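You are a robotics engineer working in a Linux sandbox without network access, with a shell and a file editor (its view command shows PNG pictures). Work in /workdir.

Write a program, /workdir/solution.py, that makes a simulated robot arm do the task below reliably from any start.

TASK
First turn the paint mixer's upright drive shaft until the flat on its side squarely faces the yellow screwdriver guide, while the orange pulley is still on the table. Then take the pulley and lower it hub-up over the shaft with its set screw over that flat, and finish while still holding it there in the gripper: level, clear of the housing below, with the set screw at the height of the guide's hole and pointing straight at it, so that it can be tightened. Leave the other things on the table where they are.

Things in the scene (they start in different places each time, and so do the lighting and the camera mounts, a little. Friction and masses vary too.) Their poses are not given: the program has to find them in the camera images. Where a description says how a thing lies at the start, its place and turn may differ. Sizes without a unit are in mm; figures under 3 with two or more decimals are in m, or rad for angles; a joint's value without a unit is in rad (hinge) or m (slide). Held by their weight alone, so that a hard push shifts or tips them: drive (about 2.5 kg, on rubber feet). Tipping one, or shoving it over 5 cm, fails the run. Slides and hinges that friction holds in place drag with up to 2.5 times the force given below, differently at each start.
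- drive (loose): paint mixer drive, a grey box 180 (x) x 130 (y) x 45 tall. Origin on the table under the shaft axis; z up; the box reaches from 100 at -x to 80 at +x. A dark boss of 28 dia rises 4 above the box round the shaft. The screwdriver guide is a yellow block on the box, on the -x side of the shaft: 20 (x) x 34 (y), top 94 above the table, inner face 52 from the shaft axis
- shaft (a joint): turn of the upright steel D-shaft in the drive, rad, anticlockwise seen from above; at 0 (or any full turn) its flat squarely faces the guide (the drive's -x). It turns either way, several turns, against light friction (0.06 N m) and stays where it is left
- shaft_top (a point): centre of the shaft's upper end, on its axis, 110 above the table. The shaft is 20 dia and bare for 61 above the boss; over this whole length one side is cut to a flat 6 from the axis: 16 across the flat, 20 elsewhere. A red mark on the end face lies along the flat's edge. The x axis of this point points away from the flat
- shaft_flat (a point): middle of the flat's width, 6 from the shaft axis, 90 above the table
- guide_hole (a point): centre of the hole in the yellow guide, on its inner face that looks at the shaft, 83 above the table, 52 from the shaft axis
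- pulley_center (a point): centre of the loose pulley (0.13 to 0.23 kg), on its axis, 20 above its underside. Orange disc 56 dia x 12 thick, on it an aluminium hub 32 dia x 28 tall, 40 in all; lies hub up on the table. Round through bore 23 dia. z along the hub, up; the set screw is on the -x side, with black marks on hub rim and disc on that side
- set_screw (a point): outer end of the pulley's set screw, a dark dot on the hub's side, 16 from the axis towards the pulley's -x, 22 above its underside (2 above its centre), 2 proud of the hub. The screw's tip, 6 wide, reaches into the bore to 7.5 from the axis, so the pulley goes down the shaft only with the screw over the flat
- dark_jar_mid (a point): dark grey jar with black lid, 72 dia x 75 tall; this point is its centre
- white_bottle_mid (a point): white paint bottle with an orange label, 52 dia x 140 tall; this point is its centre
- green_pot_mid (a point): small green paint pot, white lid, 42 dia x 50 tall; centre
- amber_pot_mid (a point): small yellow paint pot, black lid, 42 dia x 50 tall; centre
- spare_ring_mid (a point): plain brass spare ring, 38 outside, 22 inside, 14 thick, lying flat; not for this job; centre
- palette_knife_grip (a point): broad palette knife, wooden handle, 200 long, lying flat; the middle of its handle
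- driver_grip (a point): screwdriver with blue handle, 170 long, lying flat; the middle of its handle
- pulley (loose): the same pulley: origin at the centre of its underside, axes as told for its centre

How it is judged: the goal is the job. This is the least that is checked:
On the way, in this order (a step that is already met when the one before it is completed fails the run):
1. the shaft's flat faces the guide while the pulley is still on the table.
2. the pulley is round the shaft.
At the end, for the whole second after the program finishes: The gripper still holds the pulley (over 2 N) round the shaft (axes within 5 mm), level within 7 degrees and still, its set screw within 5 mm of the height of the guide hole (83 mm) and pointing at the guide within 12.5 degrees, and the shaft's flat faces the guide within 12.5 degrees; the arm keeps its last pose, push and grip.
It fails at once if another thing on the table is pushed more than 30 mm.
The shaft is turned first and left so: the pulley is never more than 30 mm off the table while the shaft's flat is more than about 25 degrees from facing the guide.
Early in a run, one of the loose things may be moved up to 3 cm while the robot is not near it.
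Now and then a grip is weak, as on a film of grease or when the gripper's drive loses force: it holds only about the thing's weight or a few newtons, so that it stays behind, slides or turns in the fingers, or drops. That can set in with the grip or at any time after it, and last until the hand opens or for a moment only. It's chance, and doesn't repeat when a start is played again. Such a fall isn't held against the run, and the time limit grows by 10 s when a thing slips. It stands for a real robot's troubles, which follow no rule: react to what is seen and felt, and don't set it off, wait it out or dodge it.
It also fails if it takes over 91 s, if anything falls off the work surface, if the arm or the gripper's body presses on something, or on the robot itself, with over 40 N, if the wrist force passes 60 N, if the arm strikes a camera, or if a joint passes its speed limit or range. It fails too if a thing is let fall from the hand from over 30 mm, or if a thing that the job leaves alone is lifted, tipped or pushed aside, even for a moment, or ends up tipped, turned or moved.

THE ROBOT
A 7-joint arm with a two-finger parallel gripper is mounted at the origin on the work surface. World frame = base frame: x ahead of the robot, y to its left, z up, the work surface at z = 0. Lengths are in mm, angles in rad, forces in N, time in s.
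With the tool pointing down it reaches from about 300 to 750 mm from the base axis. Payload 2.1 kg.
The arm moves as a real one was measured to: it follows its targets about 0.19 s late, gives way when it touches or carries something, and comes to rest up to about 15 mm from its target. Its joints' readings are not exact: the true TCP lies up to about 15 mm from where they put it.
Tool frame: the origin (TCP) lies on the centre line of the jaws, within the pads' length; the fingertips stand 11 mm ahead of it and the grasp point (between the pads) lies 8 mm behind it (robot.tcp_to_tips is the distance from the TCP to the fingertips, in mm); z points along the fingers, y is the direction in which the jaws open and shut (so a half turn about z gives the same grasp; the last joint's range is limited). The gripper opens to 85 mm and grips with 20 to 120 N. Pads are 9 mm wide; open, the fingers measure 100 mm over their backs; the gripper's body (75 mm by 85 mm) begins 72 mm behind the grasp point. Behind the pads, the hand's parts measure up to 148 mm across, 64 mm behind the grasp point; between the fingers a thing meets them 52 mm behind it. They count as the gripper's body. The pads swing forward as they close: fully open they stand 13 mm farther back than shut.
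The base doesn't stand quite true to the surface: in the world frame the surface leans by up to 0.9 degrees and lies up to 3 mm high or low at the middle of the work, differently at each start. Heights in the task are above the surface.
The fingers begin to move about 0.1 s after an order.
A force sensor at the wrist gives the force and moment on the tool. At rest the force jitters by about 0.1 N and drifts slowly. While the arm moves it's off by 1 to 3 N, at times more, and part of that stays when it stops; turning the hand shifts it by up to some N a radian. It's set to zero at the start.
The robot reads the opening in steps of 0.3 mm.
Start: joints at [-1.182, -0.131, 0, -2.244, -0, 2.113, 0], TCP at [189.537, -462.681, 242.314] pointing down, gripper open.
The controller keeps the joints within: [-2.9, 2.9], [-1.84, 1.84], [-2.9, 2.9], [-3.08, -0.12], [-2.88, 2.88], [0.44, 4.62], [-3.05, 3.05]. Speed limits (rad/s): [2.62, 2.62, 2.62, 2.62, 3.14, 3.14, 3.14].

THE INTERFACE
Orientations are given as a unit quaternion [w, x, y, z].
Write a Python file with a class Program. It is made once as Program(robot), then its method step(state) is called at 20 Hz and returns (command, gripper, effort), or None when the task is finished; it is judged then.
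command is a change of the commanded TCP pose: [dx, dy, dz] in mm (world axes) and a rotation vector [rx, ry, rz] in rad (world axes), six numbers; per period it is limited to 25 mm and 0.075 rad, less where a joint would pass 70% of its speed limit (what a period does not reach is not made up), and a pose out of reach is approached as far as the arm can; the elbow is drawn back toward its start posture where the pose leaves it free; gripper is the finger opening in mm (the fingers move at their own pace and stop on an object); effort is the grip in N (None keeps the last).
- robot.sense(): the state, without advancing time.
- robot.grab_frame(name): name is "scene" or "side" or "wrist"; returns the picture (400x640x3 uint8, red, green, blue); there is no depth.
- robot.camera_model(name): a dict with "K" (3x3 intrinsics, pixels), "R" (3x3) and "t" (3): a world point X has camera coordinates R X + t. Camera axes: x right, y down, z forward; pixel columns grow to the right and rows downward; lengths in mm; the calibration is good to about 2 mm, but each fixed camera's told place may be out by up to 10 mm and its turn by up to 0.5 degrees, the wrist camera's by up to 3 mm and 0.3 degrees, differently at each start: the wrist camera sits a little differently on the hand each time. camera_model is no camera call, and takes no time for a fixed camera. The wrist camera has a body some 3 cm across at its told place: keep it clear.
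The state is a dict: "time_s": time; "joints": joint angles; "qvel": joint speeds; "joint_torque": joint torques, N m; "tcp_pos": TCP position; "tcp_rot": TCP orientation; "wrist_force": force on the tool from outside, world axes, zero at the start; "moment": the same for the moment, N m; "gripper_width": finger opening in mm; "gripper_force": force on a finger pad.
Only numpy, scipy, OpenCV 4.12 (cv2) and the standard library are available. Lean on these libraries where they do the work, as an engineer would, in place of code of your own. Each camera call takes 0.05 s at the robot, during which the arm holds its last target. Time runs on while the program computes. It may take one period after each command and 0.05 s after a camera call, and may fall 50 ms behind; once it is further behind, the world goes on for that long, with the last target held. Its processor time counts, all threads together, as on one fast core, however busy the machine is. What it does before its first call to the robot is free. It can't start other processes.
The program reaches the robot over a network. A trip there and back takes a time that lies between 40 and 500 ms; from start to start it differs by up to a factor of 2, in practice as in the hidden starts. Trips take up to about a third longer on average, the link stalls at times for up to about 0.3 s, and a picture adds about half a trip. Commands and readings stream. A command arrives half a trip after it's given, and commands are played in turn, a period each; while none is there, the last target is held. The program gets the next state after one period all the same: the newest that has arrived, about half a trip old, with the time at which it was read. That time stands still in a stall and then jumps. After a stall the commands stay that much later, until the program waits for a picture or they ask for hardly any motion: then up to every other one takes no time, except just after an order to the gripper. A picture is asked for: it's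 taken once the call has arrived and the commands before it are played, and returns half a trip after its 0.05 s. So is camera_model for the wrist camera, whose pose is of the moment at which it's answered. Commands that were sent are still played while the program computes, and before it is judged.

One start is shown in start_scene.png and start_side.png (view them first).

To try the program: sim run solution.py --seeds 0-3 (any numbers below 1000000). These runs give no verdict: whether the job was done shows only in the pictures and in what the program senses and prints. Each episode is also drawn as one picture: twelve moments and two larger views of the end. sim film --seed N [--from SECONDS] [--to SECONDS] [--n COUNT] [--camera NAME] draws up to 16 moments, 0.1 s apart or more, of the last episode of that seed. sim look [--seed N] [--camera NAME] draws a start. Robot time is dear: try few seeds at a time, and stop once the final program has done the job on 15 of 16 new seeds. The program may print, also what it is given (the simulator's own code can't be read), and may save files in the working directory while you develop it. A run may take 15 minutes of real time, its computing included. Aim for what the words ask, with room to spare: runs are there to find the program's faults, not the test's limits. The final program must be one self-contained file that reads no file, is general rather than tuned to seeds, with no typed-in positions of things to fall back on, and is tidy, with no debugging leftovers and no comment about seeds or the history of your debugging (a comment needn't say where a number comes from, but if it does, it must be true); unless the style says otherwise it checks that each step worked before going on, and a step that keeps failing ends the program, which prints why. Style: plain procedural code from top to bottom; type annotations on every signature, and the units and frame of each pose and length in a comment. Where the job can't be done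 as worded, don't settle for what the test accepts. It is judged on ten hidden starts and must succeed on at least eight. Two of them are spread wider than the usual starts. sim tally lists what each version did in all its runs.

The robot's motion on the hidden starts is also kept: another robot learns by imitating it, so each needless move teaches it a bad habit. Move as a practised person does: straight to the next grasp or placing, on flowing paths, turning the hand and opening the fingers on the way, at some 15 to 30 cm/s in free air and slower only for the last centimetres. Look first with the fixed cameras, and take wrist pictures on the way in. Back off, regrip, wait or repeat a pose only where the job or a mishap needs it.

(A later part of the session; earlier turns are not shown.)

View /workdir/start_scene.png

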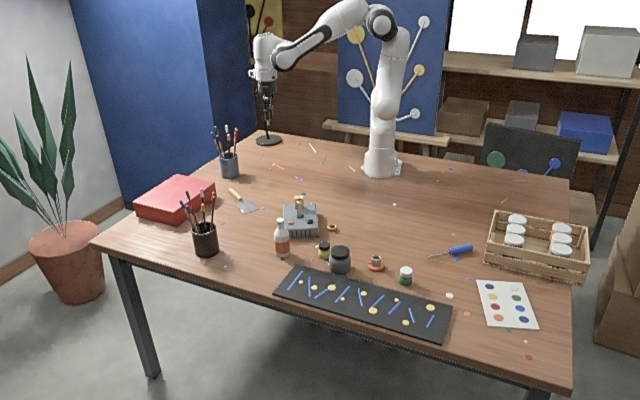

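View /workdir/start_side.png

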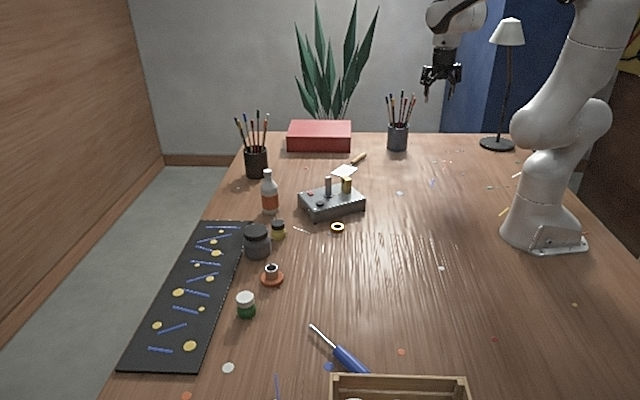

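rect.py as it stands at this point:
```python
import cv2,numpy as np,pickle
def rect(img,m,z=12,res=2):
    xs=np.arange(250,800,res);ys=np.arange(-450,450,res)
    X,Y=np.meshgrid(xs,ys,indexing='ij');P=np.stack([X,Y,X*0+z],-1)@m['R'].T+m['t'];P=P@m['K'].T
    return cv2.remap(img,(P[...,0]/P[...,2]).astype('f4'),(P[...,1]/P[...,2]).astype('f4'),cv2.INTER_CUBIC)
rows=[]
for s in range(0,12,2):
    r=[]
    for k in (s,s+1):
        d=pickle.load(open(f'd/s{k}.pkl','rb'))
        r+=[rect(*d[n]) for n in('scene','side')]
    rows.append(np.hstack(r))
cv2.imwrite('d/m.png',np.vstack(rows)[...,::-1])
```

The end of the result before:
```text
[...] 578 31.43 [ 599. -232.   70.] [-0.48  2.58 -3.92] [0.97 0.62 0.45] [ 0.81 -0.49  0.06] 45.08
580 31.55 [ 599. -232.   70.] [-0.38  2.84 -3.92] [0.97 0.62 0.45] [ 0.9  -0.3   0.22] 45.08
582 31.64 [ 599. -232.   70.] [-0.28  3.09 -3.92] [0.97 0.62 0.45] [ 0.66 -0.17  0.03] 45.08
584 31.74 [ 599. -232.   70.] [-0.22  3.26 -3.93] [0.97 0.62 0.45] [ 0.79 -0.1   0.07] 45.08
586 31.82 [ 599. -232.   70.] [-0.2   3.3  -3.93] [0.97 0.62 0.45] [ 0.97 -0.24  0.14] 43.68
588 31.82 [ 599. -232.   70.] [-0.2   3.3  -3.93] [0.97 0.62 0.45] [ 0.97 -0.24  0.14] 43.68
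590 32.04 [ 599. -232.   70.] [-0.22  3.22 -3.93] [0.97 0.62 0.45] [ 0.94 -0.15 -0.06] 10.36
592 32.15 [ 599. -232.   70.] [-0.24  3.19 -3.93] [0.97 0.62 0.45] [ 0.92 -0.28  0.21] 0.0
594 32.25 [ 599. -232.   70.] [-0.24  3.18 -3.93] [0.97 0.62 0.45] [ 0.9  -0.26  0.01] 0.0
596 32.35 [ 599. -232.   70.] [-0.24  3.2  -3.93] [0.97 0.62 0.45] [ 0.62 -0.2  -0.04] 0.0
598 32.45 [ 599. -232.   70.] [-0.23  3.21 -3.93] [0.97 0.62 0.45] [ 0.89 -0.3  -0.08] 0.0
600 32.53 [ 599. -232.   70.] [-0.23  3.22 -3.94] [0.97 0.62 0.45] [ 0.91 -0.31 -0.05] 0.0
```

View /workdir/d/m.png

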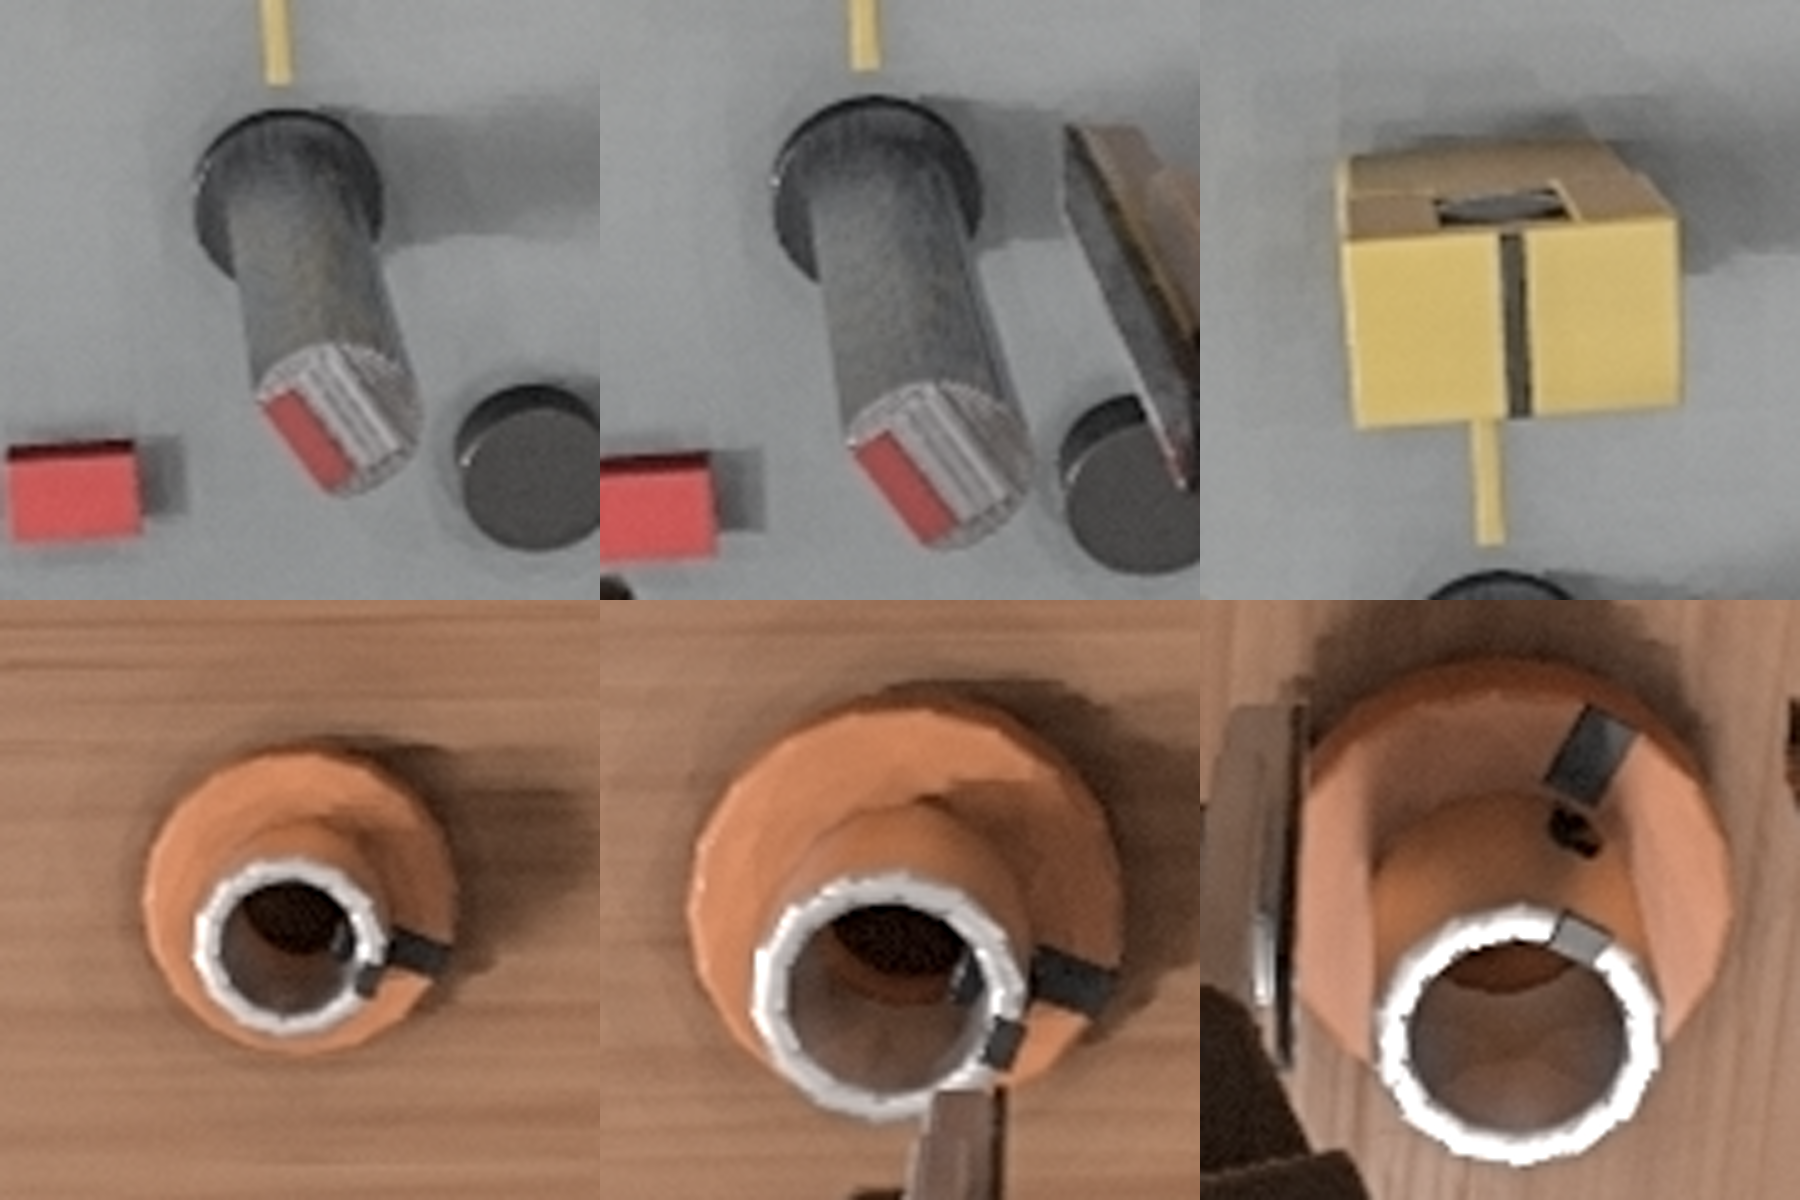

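```bash
cd /workdir; cat > kin.py <<'E'
import numpy as np
from scipy.spatial.transform import Rotation as Rot
np.set_printoptions(precision=2,suppress=True,linewidth=220)
DH=[(0,333,0),(0,0,-np.pi/2),(0,316,np.pi/2),(82.5,0,np.pi/2),(-82.5,384,-np.pi/2),(0,0,np.pi/2),(88,0,np.pi/2)]
def fk(q,L=0):
    T=np.eye(4);F=[]
    for (a,d,al),t in zip(DH,q):
        ca,sa,c,s=np.cos(al),np.sin(al),np.cos(t),np.sin(t)
        T=T@np.array([[c,-s,0,a],[s*ca,c*ca,-sa,-d*sa],[s*sa,c*sa,ca,d*ca],[0,0,0,1]]);F.append(T)
    p=T[:3,3]+L*T[:3,2]
    J=np.array([np.r_[np.cross(f[:3,2],p-f[:3,3]),f[:3,2]] for f in F]).T
    return p,T[:3,:3],J,F
def plot(series,fn,W=1800,H=200):
    import cv2
    out=[]
    for name,t,Y in series:
        Y=np.array(Y,float).reshape(len(t),-1);t=np.array(t);im=np.full((H,W,3),255,'u1');lo,hi=Y.min(),Y.max()+1e-9
        X=(t-t[0])/(t[-1]-t[0])*(W-1);f=lambda y:(H-8-(y-lo)/(hi-lo)*(H-16))
        for s in range(int(t[0])+1,int(t[-1])+1):
            x=int((s-t[0])/(t[-1]-t[0])*W);cv2.line(im,(x,0),(x,H),(230,)*3);cv2.putText(im,str(s),(x,H-3),0,.35,(0,0,0))
        cv2.line(im,(0,int(f(0))),(W,int(f(0))),(150,)*3)
        for y,c in zip(Y.T,[(0,0,255),(0,160,0),(255,0,0),(0,0,0),(200,0,200),(0,180,220),(200,200,0)]):cv2.polylines(im,[np.c_[X,f(y)].astype('i4')],False,c,1,cv2.LINE_AA)
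        cv2.putText(im,f'{name} [{lo:.3g},{hi:.3g}]',(5,14),0,.5,(0,0,0));im[-1]=0;out.append(im)
    cv2.imwrite(fn,np.vstack(out))
E
cat > a.py <<'E'
from kin import *
import pickle
l,p=pickle.load(open('d/p1.pkl','rb'))
for i in (0,150,400):
    s=l[i][0];P,R,J,F=fk(s['joints']);print(R.T@(s['tcp_pos']-P),(R.T@Rot.from_quat(s['tcp_rot'],scalar_first=True).as_matrix()).ravel())
L=(R.T@(s['tcp_pos']-P))[2]
for k in range(12):
    d=pickle.load(open(f'd/s{k}.pkl','rb'));s=d['st'];m=d['wrist'][1];T=Rot.from_quat(s['tcp_rot'],scalar_first=True).as_matrix()
    print(T.T@(-m['R'].T@m['t']-s['tcp_pos']), Rot.from_matrix(T.T@m['R'].T).as_rotvec()*57.3,m['K'][[0,0,1],[0,2,2]],s['tcp_pos'],s['joints'])
t=[s['time_s'] for s,_,_ in l];E=[]
for s,c,q in l:
    P,R,J,F=fk(s['joints'],L)
    e=np.r_[c-s['tcp_pos'],(Rot.from_quat(q)*Rot.from_quat(s['tcp_rot'],scalar_first=True).inv()).as_rotvec()]
    E.append(np.linalg.solve(J[:,[0,1,3,4,5,6]],e))
E=np.array(E);Q=np.array([s['joints'] for s,_,_ in l]);V=np.array([s['qvel'] for s,_,_ in l]);T=np.array([s['joint_torque'] for s,_,_ in l])
plot([('q3',t,Q[:,2]),('q5',t,Q[:,4]),('v',t,V[:,:6].clip(-.1,.1)),('e',t,E.clip(-.04,.04)),('tau1,3,5,7',t,T[:,[0,2,4,6]]),('tau2',t,T[:,1]),('tau4',t,T[:,3]),('tau6',t,T[:,5]),('F',t,[s['wrist_force'] for s,_,_ in l]),('M',t,[s['moment'] for s,_,_ in l])],'d/m.png',H=170)
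E
python3 a.py
```

View /workdir/d/m.png

```text
[ -0.    -0.   287.43] [ 1. -0. -0.  0.  1. -0.  0.  0.  1.]
[ -0.    -0.   287.43] [ 1. -0. -0.  0.  1. -0.  0.  0.  1.]
[  0.    -0.   287.43] [ 1. -0.  0.  0.  1. -0. -0.  0.  1.]
[ -83.24   16.06 -161.52] [-13.25  13.21 -89.32] [393.56 317.1  205.26] [ 189.65 -462.83  242.6 ] [-1.18 -0.13  0.   -2.24 -0.    2.11  0.  ]
[ -83.24   16.06 -161.52] [-13.25  13.21 -89.32] [393.56 317.1  205.26] [ 189.61 -462.85  242.6 ] [-1.18 -0.13  0.   -2.24  0.    2.11 -0.  ]
[ -83.24   16.06 -161.52] [-13.25  13.21 -89.32] [393.56 317.1  205.26] [ 189.66 -462.83  242.6 ] [-1.18 -0.13  0.   -2.24 -0.    2.11  0.  ]
[ -83.24   16.06 -161.52] [-13.25  13.21 -89.32] [393.56 317.1  205.26] [ 189.69 -462.82  242.6 ] [-1.18 -0.13  0.   -2.24  0.    2.11  0.  ]
[ -83.24   16.06 -161.52] [-13.25  13.21 -89.32] [393.56 317.1  205.26] [ 189.62 -462.85  242.6 ] [-1.18 -0.13  0.   -2.24  0.    2.11 -0.  ]
[ -83.24   16.06 -161.52] [-13.25  13.21 -89.32] [393.56 317.1  205.26] [ 189.65 -462.83  242.6 ] [-1.18 -0.13  0.   -2.24  0.    2.11 -0.  ]
[ -83.24   16.06 -161.52] [-13.25  13.21 -89.32] [393.56 317.1  205.26] [ 189.62 -462.85  242.6 ] [-1.18 -0.13  0.   -2.24 -0.    2.11 -0.  ]
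[ -83.23   16.05 -161.52] [-13.25  13.21 -89.32] [393.56 317.1  205.26] [ 189.67 -462.82  242.6 ] [-1.18 -0.13  0.   -2.24  0.    2.11 -0.  ]
[ -83.24   16.06 -161.52] [-13.25  13.21 -89.32] [393.56 317.1  205.26] [ 189.62 -462.84  242.6 ] [-1.18 -0.13  0.   -2.24  0.    2.11  0.  ]
[ -83.24   16.06 -161.51] [-13.25  13.21 -89.32] [393.56 317.1  205.26] [ 189.61 -462.85  242.6 ] [-1.18 -0.13  0.   -2.24 -0.    2.11  0.  ]
[ -83.24   16.06 -161.52] [-13.25  13.21 -89.32] [393.56 317.1  205.26] [ 189.62 -462.85  242.6 ] [-1.18 -0.13  0.   -2.24  0.    2.11 -0.  ]
[ -83.24   16.05 -161.52] [-13.25  13.21 -89.32] [393.56 317.1  205.26] [ 189.64 -462.83  242.6 ] [-1.18 -0.13  0.   -2.24  0.    2.11 -0.  ]
```

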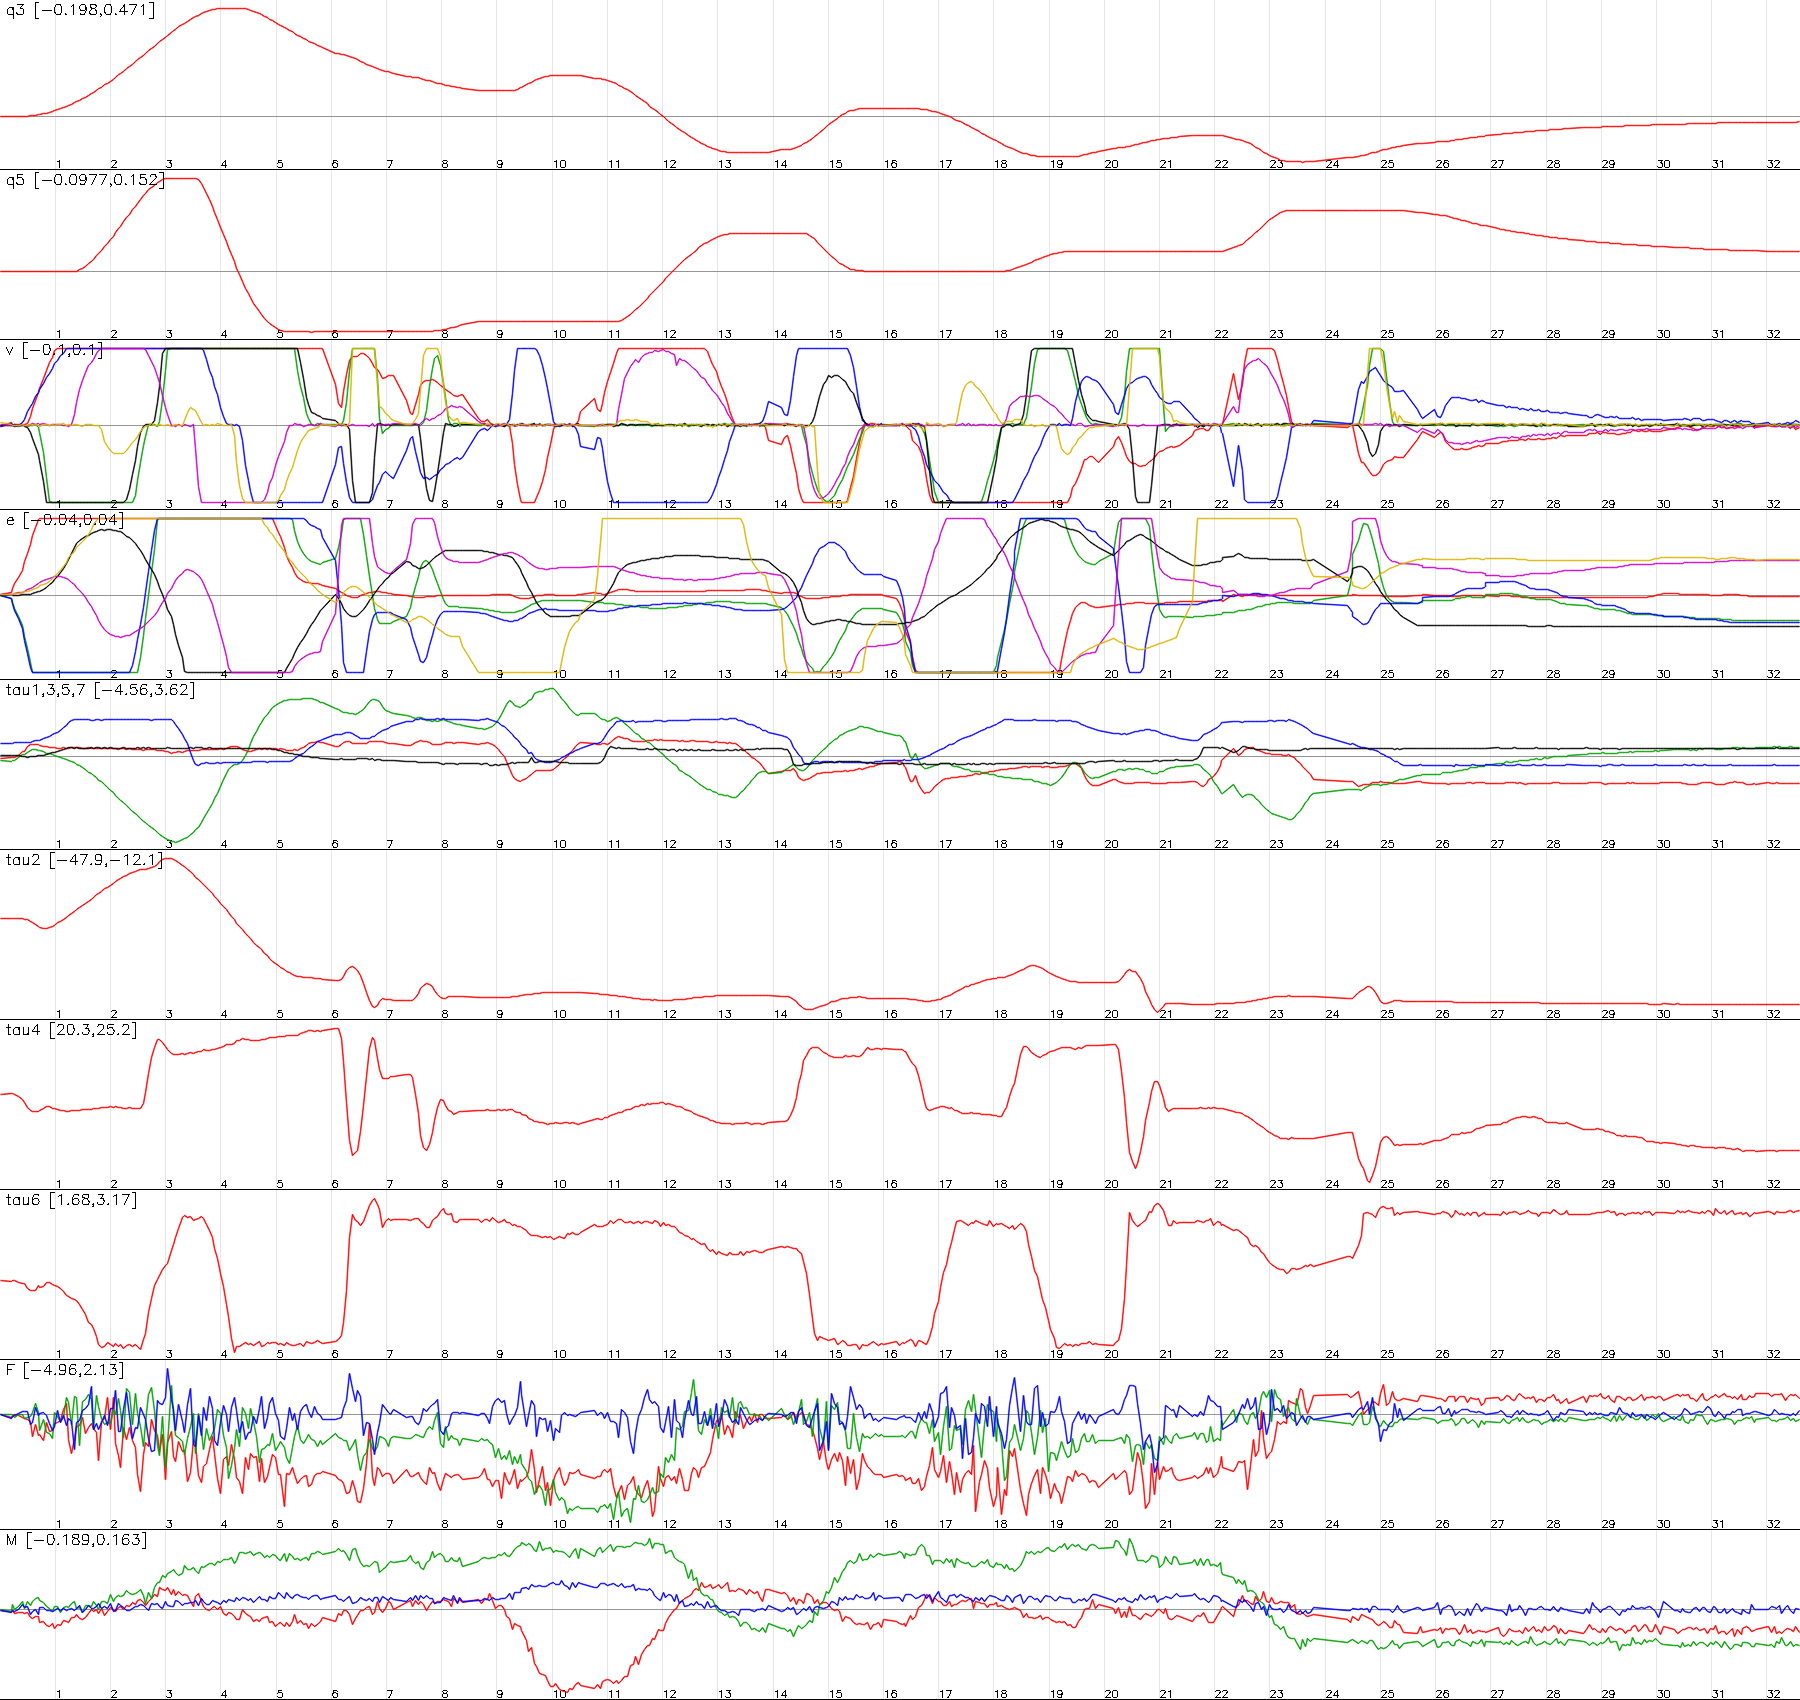

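```bash
cd /workdir; python3 -c "
import pickle,cv2,numpy as np
D=[pickle.load(open(f'd/s{k}.pkl','rb')) for k in range(12)]
I=[cv2.resize(np.hstack([d['wrist'][0][260:400,150:290],d['wrist'][0][260:400,430:600]]),None,fx=2,fy=2,interpolation=cv2.INTER_CUBIC) for d in D]
cv2.imwrite('d/m.png',np.vstack([np.hstack(I[i:i+3]) for i in (0,3,6,9)])[...,::-1])
l,p=pickle.load(open('d/p1.pkl','rb'))
cv2.imwrite('d/m2.png',cv2.resize(p[3][0][100:400,230:490],None,fx=5,fy=5,interpolation=cv2.INTER_CUBIC)[...,::-1])
"
```

View /workdir/d/m.png

View /workdir/d/m2.png

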